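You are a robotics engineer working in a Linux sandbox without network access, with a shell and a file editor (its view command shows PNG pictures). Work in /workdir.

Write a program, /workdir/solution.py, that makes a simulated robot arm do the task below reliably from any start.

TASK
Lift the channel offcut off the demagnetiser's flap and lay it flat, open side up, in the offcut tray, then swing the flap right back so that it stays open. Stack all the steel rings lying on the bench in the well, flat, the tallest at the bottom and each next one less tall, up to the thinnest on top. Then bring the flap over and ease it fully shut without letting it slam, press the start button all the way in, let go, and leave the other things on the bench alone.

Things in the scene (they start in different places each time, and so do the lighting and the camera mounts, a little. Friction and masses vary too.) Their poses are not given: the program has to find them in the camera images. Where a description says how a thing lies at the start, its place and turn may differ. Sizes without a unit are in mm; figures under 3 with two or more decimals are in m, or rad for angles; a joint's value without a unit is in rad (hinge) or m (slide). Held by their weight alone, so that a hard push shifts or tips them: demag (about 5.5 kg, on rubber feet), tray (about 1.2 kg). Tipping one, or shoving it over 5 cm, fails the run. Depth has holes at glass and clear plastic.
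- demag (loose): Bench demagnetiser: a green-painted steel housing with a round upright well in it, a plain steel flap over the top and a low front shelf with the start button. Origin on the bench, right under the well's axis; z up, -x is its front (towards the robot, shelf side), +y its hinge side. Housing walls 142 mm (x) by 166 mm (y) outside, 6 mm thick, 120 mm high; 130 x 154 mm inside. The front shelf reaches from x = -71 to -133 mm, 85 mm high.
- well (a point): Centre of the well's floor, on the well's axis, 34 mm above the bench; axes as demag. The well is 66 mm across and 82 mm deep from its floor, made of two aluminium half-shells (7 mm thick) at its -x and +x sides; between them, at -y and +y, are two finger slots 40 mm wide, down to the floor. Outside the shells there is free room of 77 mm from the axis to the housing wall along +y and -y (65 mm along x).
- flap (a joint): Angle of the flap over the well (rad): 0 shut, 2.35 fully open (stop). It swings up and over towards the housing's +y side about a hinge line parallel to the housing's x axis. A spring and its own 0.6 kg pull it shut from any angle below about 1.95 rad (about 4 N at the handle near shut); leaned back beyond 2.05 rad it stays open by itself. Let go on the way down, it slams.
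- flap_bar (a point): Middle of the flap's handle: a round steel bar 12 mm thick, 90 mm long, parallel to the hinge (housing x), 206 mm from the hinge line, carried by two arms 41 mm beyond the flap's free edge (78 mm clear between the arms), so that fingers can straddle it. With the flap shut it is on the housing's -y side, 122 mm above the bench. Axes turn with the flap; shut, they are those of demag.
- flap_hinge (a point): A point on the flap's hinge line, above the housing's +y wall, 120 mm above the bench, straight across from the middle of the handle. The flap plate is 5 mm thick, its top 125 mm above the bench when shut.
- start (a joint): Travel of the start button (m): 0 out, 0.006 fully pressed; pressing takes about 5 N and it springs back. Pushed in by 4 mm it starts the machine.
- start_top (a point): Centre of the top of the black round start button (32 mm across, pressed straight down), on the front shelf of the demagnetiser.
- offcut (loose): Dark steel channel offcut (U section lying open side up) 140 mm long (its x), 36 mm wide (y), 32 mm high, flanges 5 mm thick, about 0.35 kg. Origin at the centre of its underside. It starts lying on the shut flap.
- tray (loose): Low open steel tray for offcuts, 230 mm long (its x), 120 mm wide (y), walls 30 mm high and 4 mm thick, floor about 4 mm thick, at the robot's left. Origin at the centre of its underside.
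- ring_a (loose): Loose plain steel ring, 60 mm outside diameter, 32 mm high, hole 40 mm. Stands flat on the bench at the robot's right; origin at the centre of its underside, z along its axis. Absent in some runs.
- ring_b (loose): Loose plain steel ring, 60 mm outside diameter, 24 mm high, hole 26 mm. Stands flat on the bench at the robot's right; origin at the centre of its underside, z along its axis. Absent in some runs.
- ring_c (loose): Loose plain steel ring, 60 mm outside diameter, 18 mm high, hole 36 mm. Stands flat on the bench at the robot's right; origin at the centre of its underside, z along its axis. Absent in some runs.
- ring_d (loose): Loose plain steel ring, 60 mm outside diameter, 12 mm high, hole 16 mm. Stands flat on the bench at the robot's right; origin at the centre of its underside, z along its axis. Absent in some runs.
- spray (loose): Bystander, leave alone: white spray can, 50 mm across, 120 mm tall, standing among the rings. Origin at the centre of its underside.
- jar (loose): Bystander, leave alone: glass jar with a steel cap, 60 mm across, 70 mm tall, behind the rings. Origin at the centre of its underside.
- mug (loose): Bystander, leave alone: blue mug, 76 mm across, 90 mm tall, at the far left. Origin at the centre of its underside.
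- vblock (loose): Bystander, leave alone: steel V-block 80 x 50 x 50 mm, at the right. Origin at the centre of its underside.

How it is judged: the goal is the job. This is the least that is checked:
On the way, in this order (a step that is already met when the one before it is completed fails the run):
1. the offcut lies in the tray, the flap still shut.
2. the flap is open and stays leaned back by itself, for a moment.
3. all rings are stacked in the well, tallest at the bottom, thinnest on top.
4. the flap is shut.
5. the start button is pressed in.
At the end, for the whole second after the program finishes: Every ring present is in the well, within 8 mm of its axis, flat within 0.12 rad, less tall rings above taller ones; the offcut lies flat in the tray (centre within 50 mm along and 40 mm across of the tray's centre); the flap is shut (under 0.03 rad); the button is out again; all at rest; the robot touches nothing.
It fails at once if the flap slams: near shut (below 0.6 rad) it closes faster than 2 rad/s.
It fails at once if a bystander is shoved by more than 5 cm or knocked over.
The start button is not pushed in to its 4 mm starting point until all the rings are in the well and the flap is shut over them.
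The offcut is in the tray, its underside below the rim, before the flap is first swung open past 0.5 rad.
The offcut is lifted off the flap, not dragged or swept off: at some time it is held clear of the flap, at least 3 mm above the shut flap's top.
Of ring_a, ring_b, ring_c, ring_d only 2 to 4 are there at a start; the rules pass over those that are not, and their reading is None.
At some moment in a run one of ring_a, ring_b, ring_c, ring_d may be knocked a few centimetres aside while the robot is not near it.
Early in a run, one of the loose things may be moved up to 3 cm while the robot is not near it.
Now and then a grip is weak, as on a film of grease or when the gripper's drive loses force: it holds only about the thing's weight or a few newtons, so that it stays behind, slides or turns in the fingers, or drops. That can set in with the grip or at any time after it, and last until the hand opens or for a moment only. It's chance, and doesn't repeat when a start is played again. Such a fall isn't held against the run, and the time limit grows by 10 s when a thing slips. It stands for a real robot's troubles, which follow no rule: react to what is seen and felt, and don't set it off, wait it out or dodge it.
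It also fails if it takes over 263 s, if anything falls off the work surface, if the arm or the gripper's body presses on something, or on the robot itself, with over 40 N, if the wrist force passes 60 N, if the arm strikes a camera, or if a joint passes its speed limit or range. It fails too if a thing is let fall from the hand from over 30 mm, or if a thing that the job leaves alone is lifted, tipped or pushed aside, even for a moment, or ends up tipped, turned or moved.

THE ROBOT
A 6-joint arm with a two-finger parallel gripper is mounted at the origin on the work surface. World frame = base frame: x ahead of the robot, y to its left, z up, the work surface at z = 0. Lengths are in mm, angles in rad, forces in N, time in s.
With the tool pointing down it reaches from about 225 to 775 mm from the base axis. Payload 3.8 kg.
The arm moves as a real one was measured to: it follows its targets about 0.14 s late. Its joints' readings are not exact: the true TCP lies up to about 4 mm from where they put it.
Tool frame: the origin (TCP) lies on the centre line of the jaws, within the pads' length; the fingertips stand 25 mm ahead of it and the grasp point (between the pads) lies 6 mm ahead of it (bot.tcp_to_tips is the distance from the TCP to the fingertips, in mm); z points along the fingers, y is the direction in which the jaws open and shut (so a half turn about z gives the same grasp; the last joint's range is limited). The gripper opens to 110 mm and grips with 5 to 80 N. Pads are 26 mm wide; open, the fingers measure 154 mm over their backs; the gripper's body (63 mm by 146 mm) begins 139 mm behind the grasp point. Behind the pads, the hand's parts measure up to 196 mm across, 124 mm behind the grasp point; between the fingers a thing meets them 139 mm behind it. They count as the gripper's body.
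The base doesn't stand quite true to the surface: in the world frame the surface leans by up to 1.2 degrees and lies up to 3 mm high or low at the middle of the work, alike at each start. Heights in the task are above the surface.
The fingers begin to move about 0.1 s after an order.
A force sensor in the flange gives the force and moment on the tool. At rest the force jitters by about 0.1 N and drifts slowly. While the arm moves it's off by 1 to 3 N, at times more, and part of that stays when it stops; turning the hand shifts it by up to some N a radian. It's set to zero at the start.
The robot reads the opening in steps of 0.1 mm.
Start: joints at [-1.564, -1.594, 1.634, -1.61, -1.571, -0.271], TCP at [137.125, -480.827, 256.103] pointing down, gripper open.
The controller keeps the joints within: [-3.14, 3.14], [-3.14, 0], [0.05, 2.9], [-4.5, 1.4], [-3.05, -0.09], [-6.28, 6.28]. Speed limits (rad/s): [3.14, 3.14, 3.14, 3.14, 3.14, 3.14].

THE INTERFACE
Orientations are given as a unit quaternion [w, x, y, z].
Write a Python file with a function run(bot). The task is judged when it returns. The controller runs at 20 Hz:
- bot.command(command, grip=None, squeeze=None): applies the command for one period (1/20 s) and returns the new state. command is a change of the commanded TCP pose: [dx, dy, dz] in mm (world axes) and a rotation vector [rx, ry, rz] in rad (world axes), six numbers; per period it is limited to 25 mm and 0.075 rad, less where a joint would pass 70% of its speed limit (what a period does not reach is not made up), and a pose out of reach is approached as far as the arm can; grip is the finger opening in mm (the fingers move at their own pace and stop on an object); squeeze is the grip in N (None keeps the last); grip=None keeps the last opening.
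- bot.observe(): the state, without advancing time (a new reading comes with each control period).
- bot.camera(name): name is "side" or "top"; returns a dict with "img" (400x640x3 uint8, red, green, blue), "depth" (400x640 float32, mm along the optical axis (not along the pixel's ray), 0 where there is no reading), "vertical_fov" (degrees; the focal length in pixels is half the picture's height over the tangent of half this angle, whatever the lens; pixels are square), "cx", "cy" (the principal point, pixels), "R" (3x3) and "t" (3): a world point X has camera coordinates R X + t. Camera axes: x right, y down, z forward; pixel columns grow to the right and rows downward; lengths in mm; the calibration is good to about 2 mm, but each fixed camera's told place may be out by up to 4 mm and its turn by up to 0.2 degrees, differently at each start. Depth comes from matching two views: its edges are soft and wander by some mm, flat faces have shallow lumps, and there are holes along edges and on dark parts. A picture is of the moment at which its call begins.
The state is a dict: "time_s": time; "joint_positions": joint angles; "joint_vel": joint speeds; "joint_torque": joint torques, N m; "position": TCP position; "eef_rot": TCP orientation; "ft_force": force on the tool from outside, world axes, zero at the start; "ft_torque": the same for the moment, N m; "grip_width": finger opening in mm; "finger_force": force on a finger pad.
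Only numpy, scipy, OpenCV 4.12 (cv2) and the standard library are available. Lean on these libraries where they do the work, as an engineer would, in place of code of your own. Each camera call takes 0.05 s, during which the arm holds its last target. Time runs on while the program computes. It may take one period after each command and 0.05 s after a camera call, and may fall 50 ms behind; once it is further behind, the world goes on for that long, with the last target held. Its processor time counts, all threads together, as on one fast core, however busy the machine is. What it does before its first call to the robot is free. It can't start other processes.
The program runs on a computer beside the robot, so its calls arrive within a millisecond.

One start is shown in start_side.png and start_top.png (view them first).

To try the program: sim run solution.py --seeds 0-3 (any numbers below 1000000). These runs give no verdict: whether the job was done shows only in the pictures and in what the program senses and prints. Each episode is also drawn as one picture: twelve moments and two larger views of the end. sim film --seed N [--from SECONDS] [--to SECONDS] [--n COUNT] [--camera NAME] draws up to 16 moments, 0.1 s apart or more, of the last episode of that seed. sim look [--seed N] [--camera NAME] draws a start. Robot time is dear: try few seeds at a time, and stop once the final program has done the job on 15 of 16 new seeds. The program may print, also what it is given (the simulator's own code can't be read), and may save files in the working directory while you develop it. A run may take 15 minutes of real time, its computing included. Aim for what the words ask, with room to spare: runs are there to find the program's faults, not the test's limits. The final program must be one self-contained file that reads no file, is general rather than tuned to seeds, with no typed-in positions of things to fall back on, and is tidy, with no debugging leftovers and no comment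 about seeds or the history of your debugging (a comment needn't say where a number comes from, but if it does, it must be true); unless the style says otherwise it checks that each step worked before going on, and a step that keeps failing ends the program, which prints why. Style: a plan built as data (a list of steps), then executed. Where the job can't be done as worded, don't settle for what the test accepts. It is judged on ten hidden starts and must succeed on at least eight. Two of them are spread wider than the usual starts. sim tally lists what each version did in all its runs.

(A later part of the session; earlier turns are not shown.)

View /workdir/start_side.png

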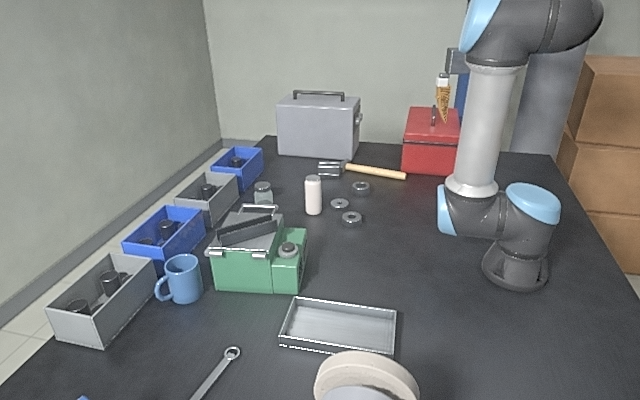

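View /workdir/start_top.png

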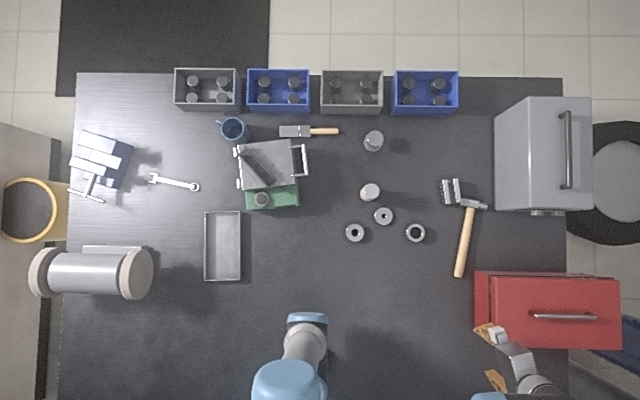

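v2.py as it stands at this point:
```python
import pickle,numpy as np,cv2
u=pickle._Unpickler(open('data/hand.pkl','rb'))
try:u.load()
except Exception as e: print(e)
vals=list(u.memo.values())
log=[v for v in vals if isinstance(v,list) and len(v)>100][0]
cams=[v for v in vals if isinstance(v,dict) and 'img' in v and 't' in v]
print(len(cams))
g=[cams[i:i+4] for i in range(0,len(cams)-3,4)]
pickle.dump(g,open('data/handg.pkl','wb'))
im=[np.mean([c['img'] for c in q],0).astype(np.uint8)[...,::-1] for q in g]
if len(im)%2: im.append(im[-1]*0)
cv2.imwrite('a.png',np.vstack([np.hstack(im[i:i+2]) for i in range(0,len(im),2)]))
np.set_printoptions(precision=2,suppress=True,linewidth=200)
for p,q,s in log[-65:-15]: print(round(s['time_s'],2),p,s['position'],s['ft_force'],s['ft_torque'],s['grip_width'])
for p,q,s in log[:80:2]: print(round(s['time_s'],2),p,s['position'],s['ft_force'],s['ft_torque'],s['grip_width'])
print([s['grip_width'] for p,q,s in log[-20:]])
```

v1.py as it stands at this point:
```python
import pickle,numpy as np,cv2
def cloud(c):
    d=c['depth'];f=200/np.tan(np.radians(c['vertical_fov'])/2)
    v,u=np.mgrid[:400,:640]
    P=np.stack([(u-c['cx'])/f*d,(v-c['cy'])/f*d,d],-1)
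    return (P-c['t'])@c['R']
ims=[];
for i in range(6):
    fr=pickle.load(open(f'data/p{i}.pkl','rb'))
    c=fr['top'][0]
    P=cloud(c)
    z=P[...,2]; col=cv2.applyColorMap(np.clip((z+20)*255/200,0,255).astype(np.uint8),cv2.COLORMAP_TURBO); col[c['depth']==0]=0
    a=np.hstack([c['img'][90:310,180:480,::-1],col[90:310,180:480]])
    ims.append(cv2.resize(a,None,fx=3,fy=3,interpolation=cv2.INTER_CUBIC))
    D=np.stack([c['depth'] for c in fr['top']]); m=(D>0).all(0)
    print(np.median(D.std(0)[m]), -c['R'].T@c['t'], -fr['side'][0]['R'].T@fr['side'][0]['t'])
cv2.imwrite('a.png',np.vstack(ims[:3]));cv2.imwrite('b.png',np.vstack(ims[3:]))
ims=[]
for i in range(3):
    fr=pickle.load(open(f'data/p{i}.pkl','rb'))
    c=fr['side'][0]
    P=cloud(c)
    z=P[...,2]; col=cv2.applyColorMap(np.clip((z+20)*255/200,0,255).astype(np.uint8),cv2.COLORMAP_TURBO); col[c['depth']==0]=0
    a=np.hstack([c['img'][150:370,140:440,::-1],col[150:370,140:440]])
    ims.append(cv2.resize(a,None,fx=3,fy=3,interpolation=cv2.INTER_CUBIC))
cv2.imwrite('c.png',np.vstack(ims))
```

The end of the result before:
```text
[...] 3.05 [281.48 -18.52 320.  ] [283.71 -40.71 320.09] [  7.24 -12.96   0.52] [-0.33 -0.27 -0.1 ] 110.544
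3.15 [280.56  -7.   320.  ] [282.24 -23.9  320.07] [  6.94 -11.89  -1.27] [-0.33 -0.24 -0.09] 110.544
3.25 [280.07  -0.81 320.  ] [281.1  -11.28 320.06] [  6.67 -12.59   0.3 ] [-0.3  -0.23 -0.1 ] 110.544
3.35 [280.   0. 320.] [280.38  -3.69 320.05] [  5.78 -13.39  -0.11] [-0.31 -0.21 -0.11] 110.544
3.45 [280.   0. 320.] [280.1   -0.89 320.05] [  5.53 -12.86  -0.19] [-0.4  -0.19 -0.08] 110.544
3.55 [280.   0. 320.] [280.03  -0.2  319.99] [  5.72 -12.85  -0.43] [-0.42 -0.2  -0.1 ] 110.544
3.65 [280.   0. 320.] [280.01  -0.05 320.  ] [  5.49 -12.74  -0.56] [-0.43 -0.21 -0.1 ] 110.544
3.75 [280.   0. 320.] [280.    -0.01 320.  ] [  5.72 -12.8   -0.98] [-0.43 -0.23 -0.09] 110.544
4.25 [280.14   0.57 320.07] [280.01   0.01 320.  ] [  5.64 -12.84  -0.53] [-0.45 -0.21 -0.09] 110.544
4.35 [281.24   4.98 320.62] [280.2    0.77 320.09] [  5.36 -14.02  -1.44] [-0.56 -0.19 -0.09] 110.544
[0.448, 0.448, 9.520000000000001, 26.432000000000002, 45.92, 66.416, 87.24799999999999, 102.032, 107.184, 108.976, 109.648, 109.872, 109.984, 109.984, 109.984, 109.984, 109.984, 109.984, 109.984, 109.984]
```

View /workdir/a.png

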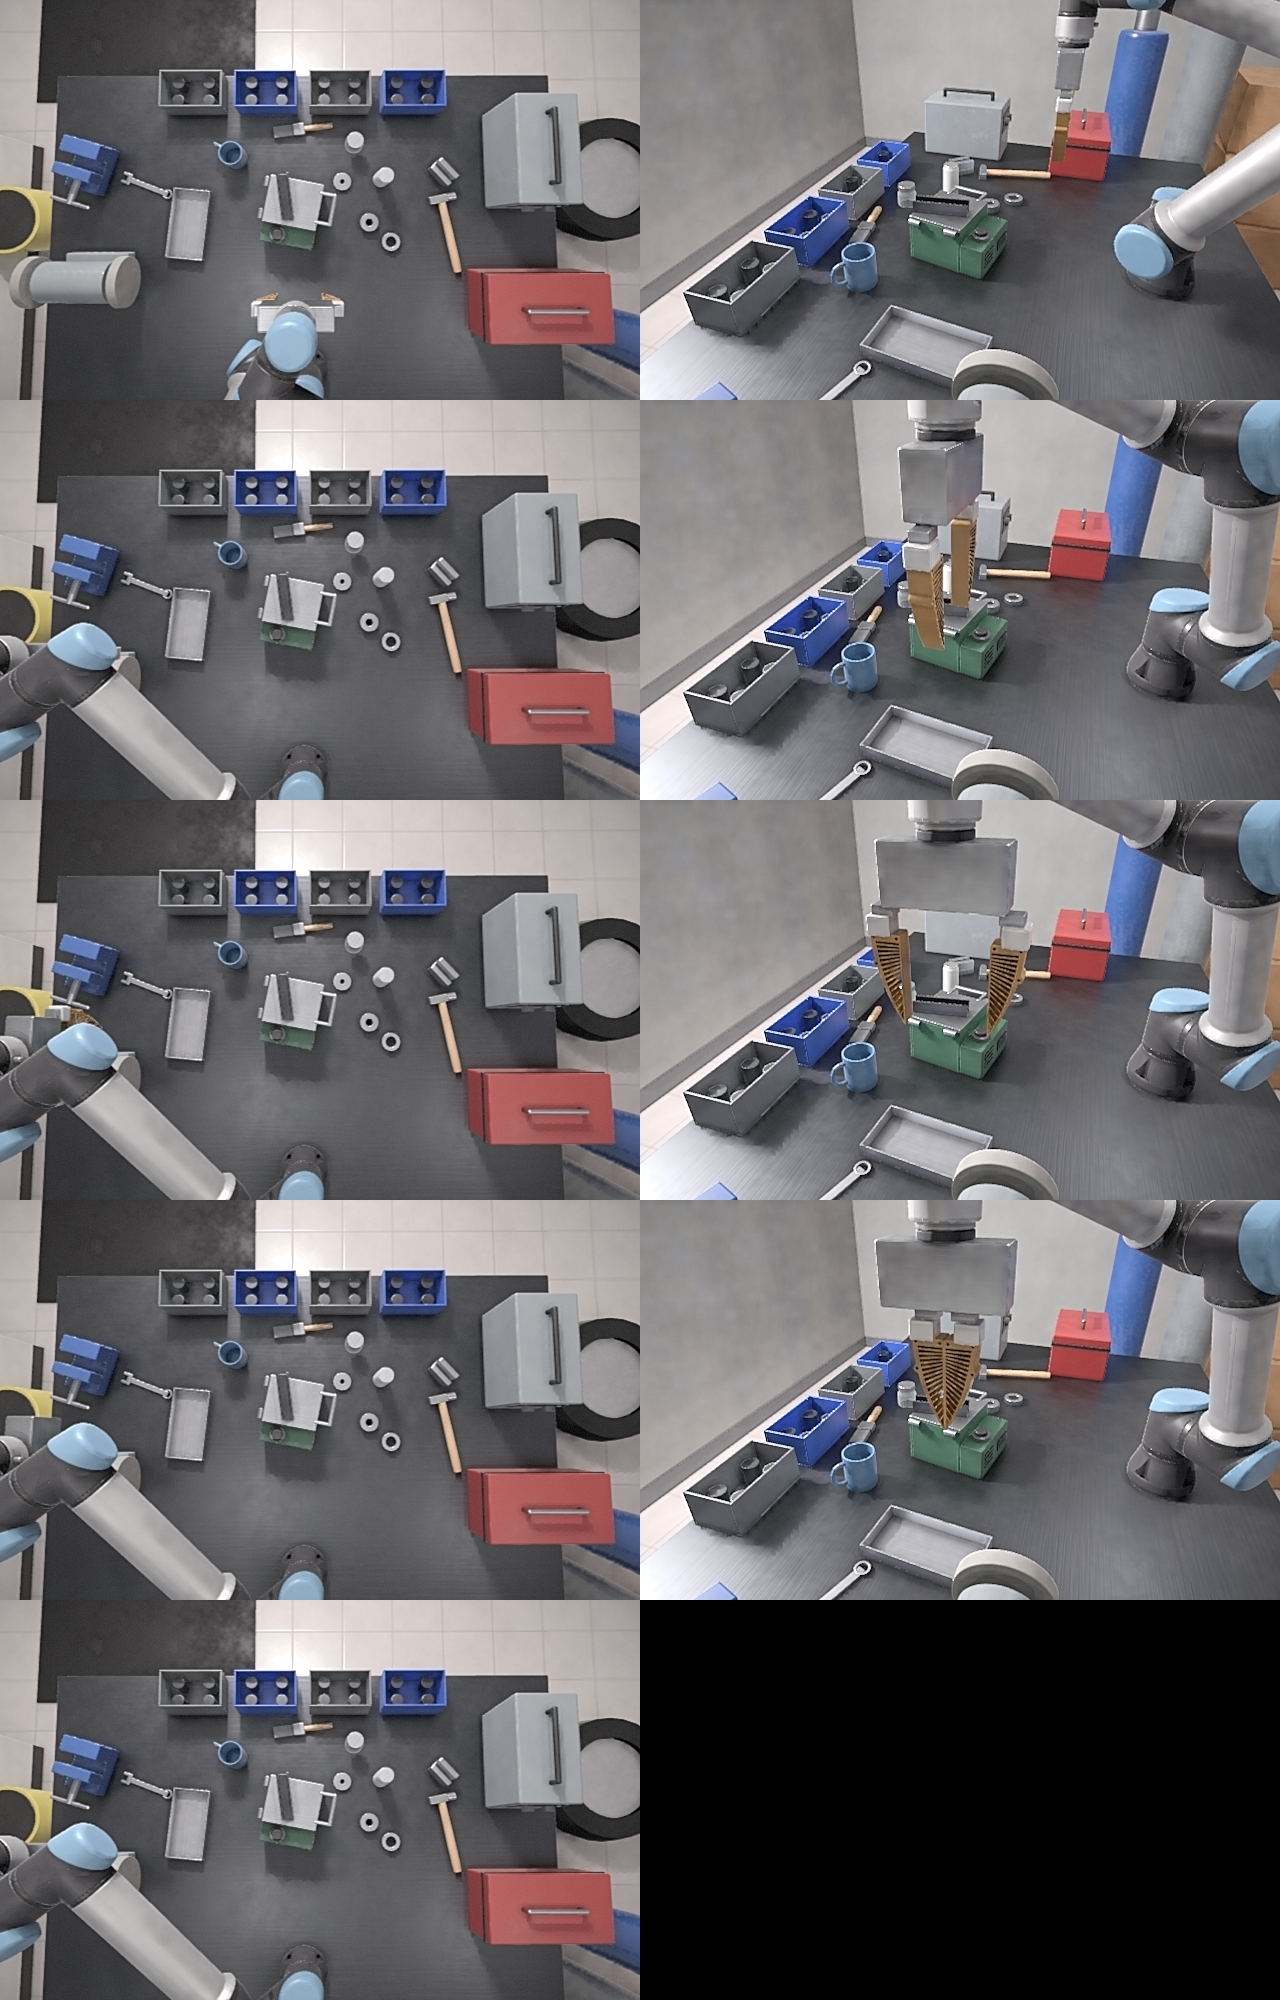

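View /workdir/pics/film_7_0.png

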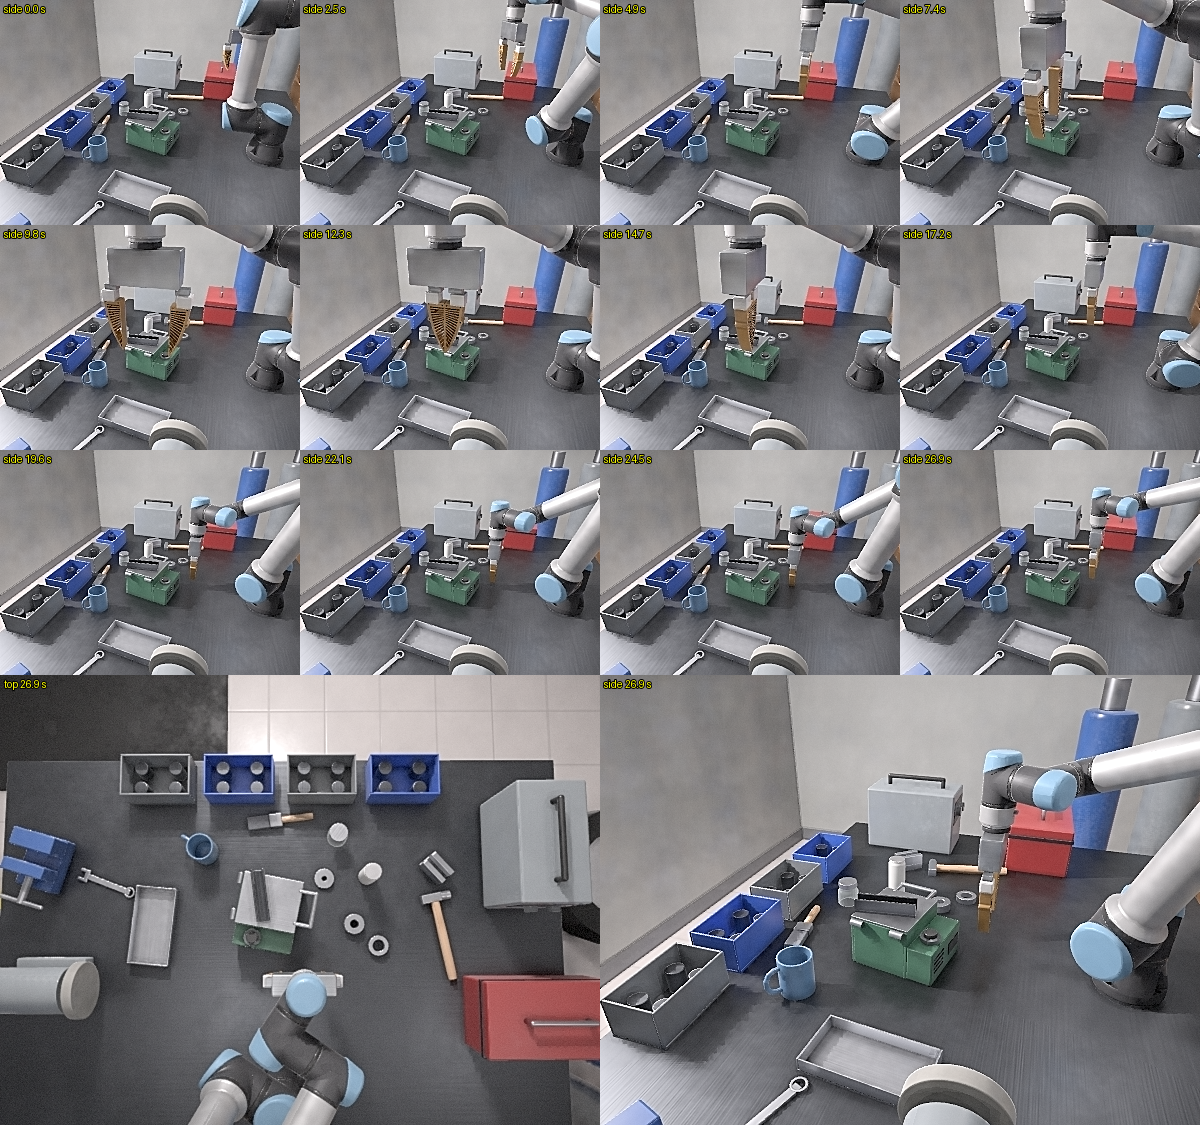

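```bash
cd /workdir; cat > v3.py <<'E'
import pickle,numpy as np,cv2
g=pickle.load(open('data/handg.pkl','rb'))
def proj(c,X):
    f=200/np.tan(np.radians(c['vertical_fov'])/2);Y=X@c['R'].T+c['t']
    return (Y[...,0]/Y[...,2]*f+c['cx']).astype(np.float32),(Y[...,1]/Y[...,2]*f+c['cy']).astype(np.float32)
out=[]
for k in (5,7):
    c=g[k][0];im=np.mean([q['img'] for q in g[k]],0).astype(np.uint8)[...,::-1]
    zz,xx=np.mgrid[260:-40:-1/3,-120:120:1/3]
    X=np.stack([400-xx,480+13+0*xx,380+zz],-1)
    o=cv2.remap(np.ascontiguousarray(im),*proj(c,X),cv2.INTER_CUBIC)
    for z in range(-25,260,25): cv2.line(o,(0,(260-z)*3),(720,(260-z)*3),(0,255,0),1);cv2.putText(o,str(z+25),(0,(260-z)*3),0,.5,(0,0,255))
    for x in range(-100,101,20): cv2.line(o,((120+x)*3,0),((120+x)*3,900),(255,255,0),1)
    out.append(o)
cv2.imwrite('a.png',np.hstack(out))
E
python3 v3.py
cat > v4.py <<'E'
import pickle,numpy as np,cv2
from v1 import cloud
np.set_printoptions(precision=4,suppress=True,linewidth=200)
for i in range(6):
    fr=pickle.load(open(f'data/p{i}.pkl','rb'))
    res=[]
    for n in ('top','side'):
        c=dict(fr[n][0]);D=np.stack([q['depth'] for q in fr[n]]);k=(D>0).sum(0);c['depth']=D.sum(0)/np.maximum(k,1)
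        P=cloud(c);m=(k>3)&(P[...,0]>200)&(P[...,0]<780)&(abs(P[...,1])<550)&(abs(P[...,2])<25)
        Q=P[m];A=np.c_[Q[:,0]-500,Q[:,1],np.ones(len(Q))];w=np.ones(len(Q),bool)
        for t in (10,6,4,3,3):
            co=np.linalg.lstsq(A[w],Q[w,2],rcond=None)[0];r=Q[:,2]-A@co;w=abs(r)<t
        print(i,n,co,r[w].std())
        if n=='top':
            H=P[...,2]-(P[...,0]-500)*co[0]-P[...,1]*co[1]-co[2]
            res=cv2.applyColorMap(np.clip(128+H*20,0,255).astype(np.uint8),cv2.COLORMAP_TURBO)
            cv2.imwrite(f'data/r{i}.png',res)
cv2.imwrite('b.png',np.vstack([np.hstack([cv2.imread(f'data/r{i+j}.png') for j in (0,1)]) for i in (0,2,4)]))
E
sed -i 's/^ims=\[\];/if __name__!="__main__": raise_=1\nims=[]/' v1.py; python3 - <<'E'
s=open('/workdir/v1.py').read(); open('/workdir/v1.py','w').write(s[:s.index('if __name__')])
E
python3 v4.py
```

View /workdir/a.png

View /workdir/b.png

```text
0 top [ 0.0111 -0.0144 -4.005 ] 1.3190699109172253
0 side [ 0.0106 -0.0141 -0.8735] 1.2181634401752461
1 top [ 0.0085 -0.0098 -1.771 ] 1.2969643599372076
1 side [ 0.0084 -0.0121 -5.4495] 1.1983308697765038
2 top [ 0.012  -0.0126  3.5084] 1.3016137417531501
2 side [ 0.0129 -0.011  -5.0836] 1.137423881512318
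3 top [ 0.0104 -0.0113 -4.9594] 1.2616910548402962
3 side [ 0.0065 -0.0096 -8.3073] 1.0904129483188736
4 top [ 0.0099 -0.012  -3.2743] 1.2965484416527098
4 side [ 0.0107 -0.0099 -6.3832] 1.1827108554001768
5 top [ 0.0102 -0.0104 -8.955 ] 1.3126140832571884
5 side [ 0.0065 -0.0102 -5.4336] 1.1198558739514568
```

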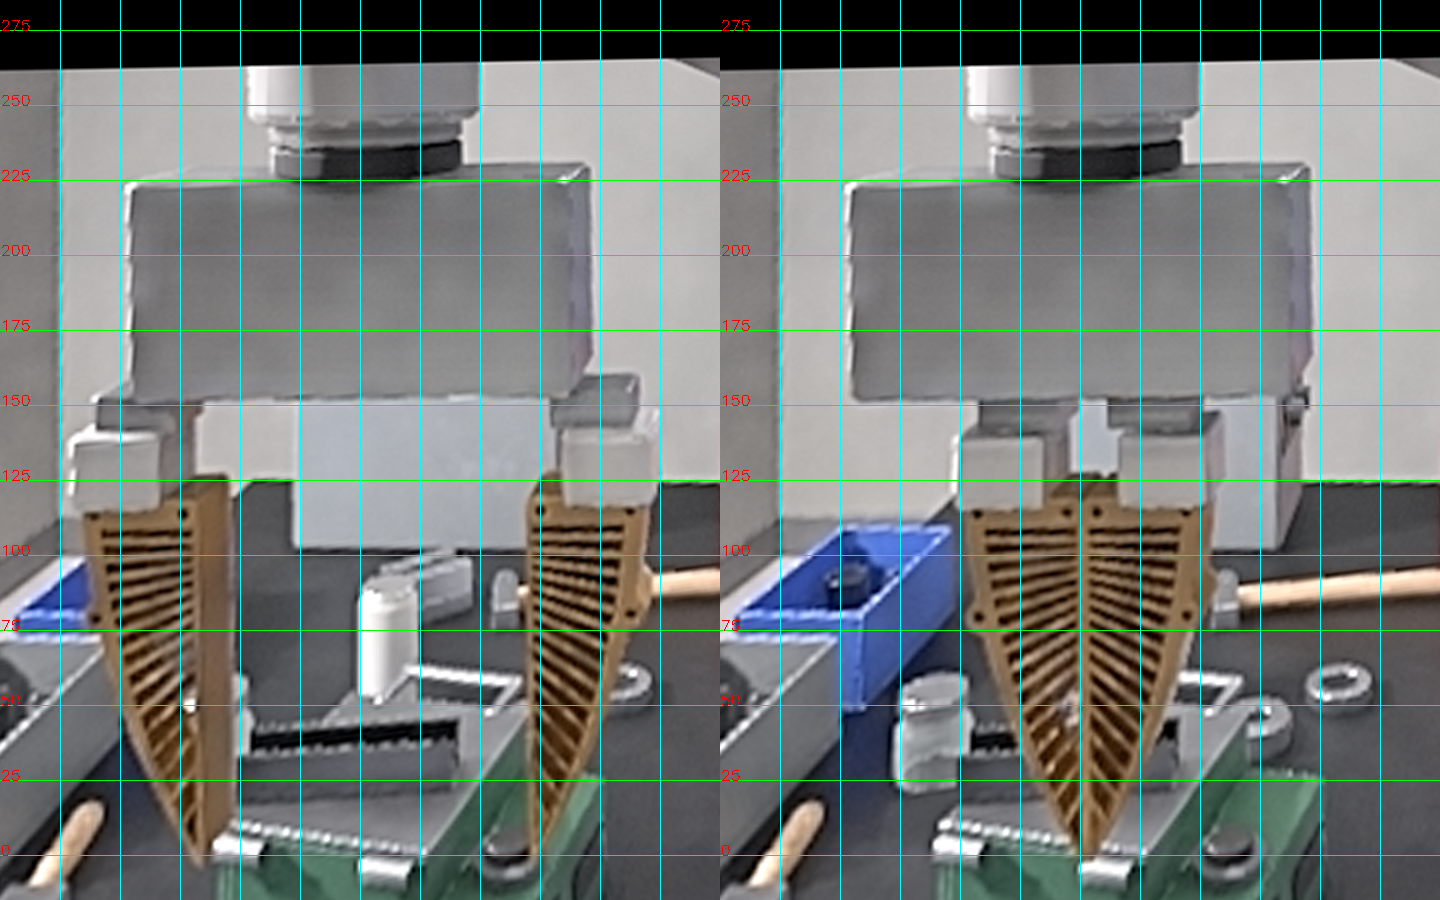

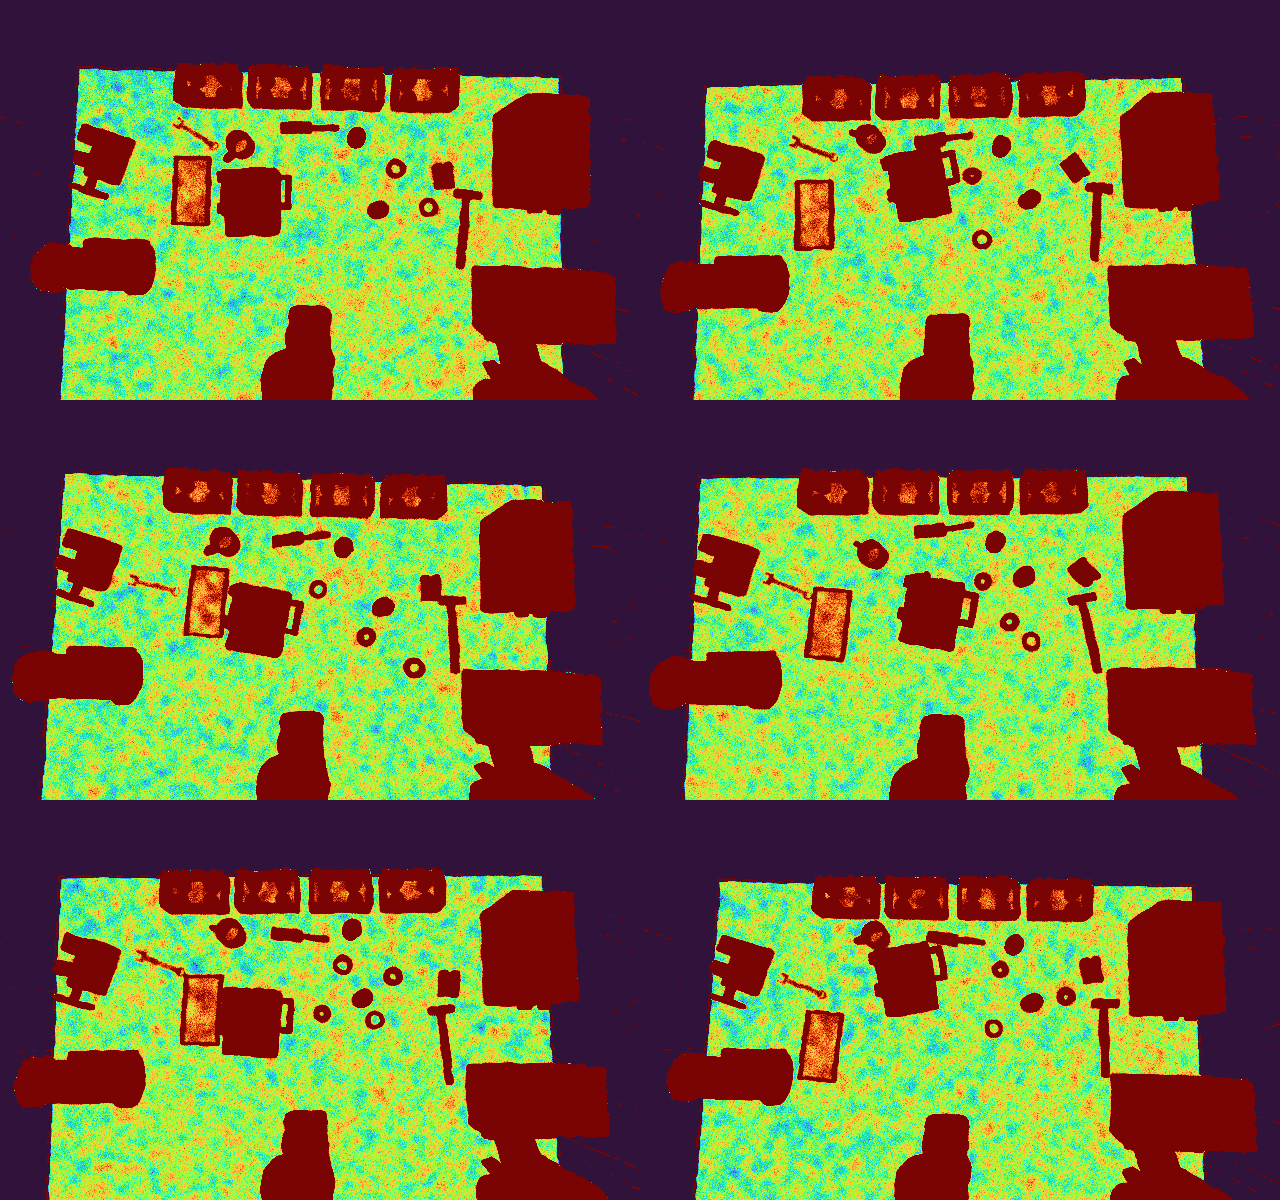

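```bash
cd /workdir; cat > per.py <<'E'
import numpy as np, cv2
from scipy import ndimage, optimize
from scipy.spatial.transform import Rotation

def turn(yaw):
    c, s = np.cos(yaw), np.sin(yaw)
    return np.array([[c, -s], [s, c]])

class View:
    def __init__(self, shots, bench=None):
        shot = shots[0]
        self.img = np.mean([s["img"] for s in shots], axis=0, dtype=np.float32)
        depths = np.array([s["depth"] for s in shots])
        count = (depths > 0).sum(axis=0)
        depth = depths.sum(axis=0) / np.maximum(count, 1)
        self.valid = count > 0
        depth = depth[tuple(ndimage.distance_transform_edt(~self.valid, return_distances=False, return_indices=True))]
        f = depth.shape[0] / 2 / np.tan(np.radians(shot["vertical_fov"]) / 2)
        K = np.array([[f, 0, shot["cx"]], [0, f, shot["cy"]], [0, 0, 1]])
        v, u = np.indices(depth.shape)
        pts = np.dstack([u * depth, v * depth, depth]) @ np.linalg.inv(K).T
        pts = (pts - shot["t"]) @ shot["R"]
        self.bench = bench or fit_bench(pts[self.valid])
        R, o = self.bench
        self.points = ((pts - o) @ R).astype(np.float32)
        self.height = np.ascontiguousarray(self.points[..., 2])
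        self.P = K @ np.c_[shot["R"] @ R, shot["R"] @ o + shot["t"]]
    def sample(self, image, xy, z):
        uvw = xy @ self.P[:, :2].T + np.multiply.outer(z, self.P[:, 2]) + self.P[:, 3]
        uv = (uvw[..., :2] / uvw[..., 2:]).astype(np.float32)
        return cv2.remap(image, uv, None, cv2.INTER_LINEAR, borderMode=cv2.BORDER_REPLICATE)

def fit_bench(p):
    p = p[(abs(p[:, 2]) < 30) & (p[:, 0] > 150) & (p[:, 0] < 800) & (abs(p[:, 1]) < 600)][::5]
    A = np.c_[p[:, :2], np.ones(len(p))]
    keep = np.ones(len(p), bool)
    for tol in (10, 6, 4, 3, 3):
        c = np.linalg.lstsq(A[keep], p[keep, 2], rcond=None)[0]
        keep = abs(p[:, 2] - A @ c) < tol
    return Rotation.from_rotvec([c[1], -c[0], 0]).as_matrix(), np.array([0, 0, c[2]])
E
cat > v5.py <<'E'
from per import *
import pickle
rows=[]
for i in range(6):
    fr=pickle.load(open(f'data/p{i}.pkl','rb'));v=View(fr['top'])
    r,g,b=v.img.transpose(2,0,1);green=(g-(r+b)/2)/(g+10)
    m=((green>0.1)&(abs(v.height-85)<6)).astype(np.uint8)
    n,l,st,_=cv2.connectedComponentsWithStats(m);k=1+st[1:,4].argmax()
    (cx,cy),(w,h),a=cv2.minAreaRect(v.points[l==k][:,:2]);a=np.radians(a)
    if w>h:a+=np.pi/2;w,h=h,w
    a=(a+np.pi/2)%np.pi-np.pi/2
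    c=np.array([cx,cy])+turn(a)@[102,0];print(c,np.degrees(a),w,h,np.median(v.height[l==k]),np.median(green[l==k]))
    xx,yy=np.mgrid[100:-150:-.5,110:-140:-.5];xy=np.dstack([xx,yy])@turn(a).T+c
    t=[]
    for z in (125,85):
        o=v.sample(v.img,xy,z).astype(np.uint8)[...,::-1].copy()
        for x in(71,-71,-133,0):cv2.line(o,(0,(100-x)*2),(500,(100-x)*2),(0,0,255))
        for y in(83,-83,-123,0):cv2.line(o,((110-y)*2,0),((110-y)*2,500),(0,0,255))
        t.append(o)
    t.append(cv2.applyColorMap(np.clip((v.sample(v.height,xy,100)-70)*2.8,0,255).astype(np.uint8),cv2.COLORMAP_TURBO))
    print('button',[np.round(v.sample(v.height,(np.c_[np.full(13,-102),np.arange(5,70,5)]@turn(a).T+c)[None],100)[0])])
    rows.append(np.hstack(t))
cv2.imwrite('a.png',np.vstack(rows[:4]))
E
python3 v5.py
```

View /workdir/a.png

```text
Traceback (most recent call last):
  File "/workdir/v5.py", line 9, in <module>
    (cx,cy),(w,h),a=cv2.minAreaRect(v.points[l==k][:,:2]);a=np.radians(a)
                    ~~~~~~~~~~~~~~~^^^^^^^^^^^^^^^^^^^^^^
cv2.error: OpenCV(4.12.0) /io/opencv/modules/imgproc/src/convhull.cpp:143: error: (-215:Assertion failed) total >= 0 && (depth == CV_32F || depth == CV_32S) in function 'convexHull'
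```

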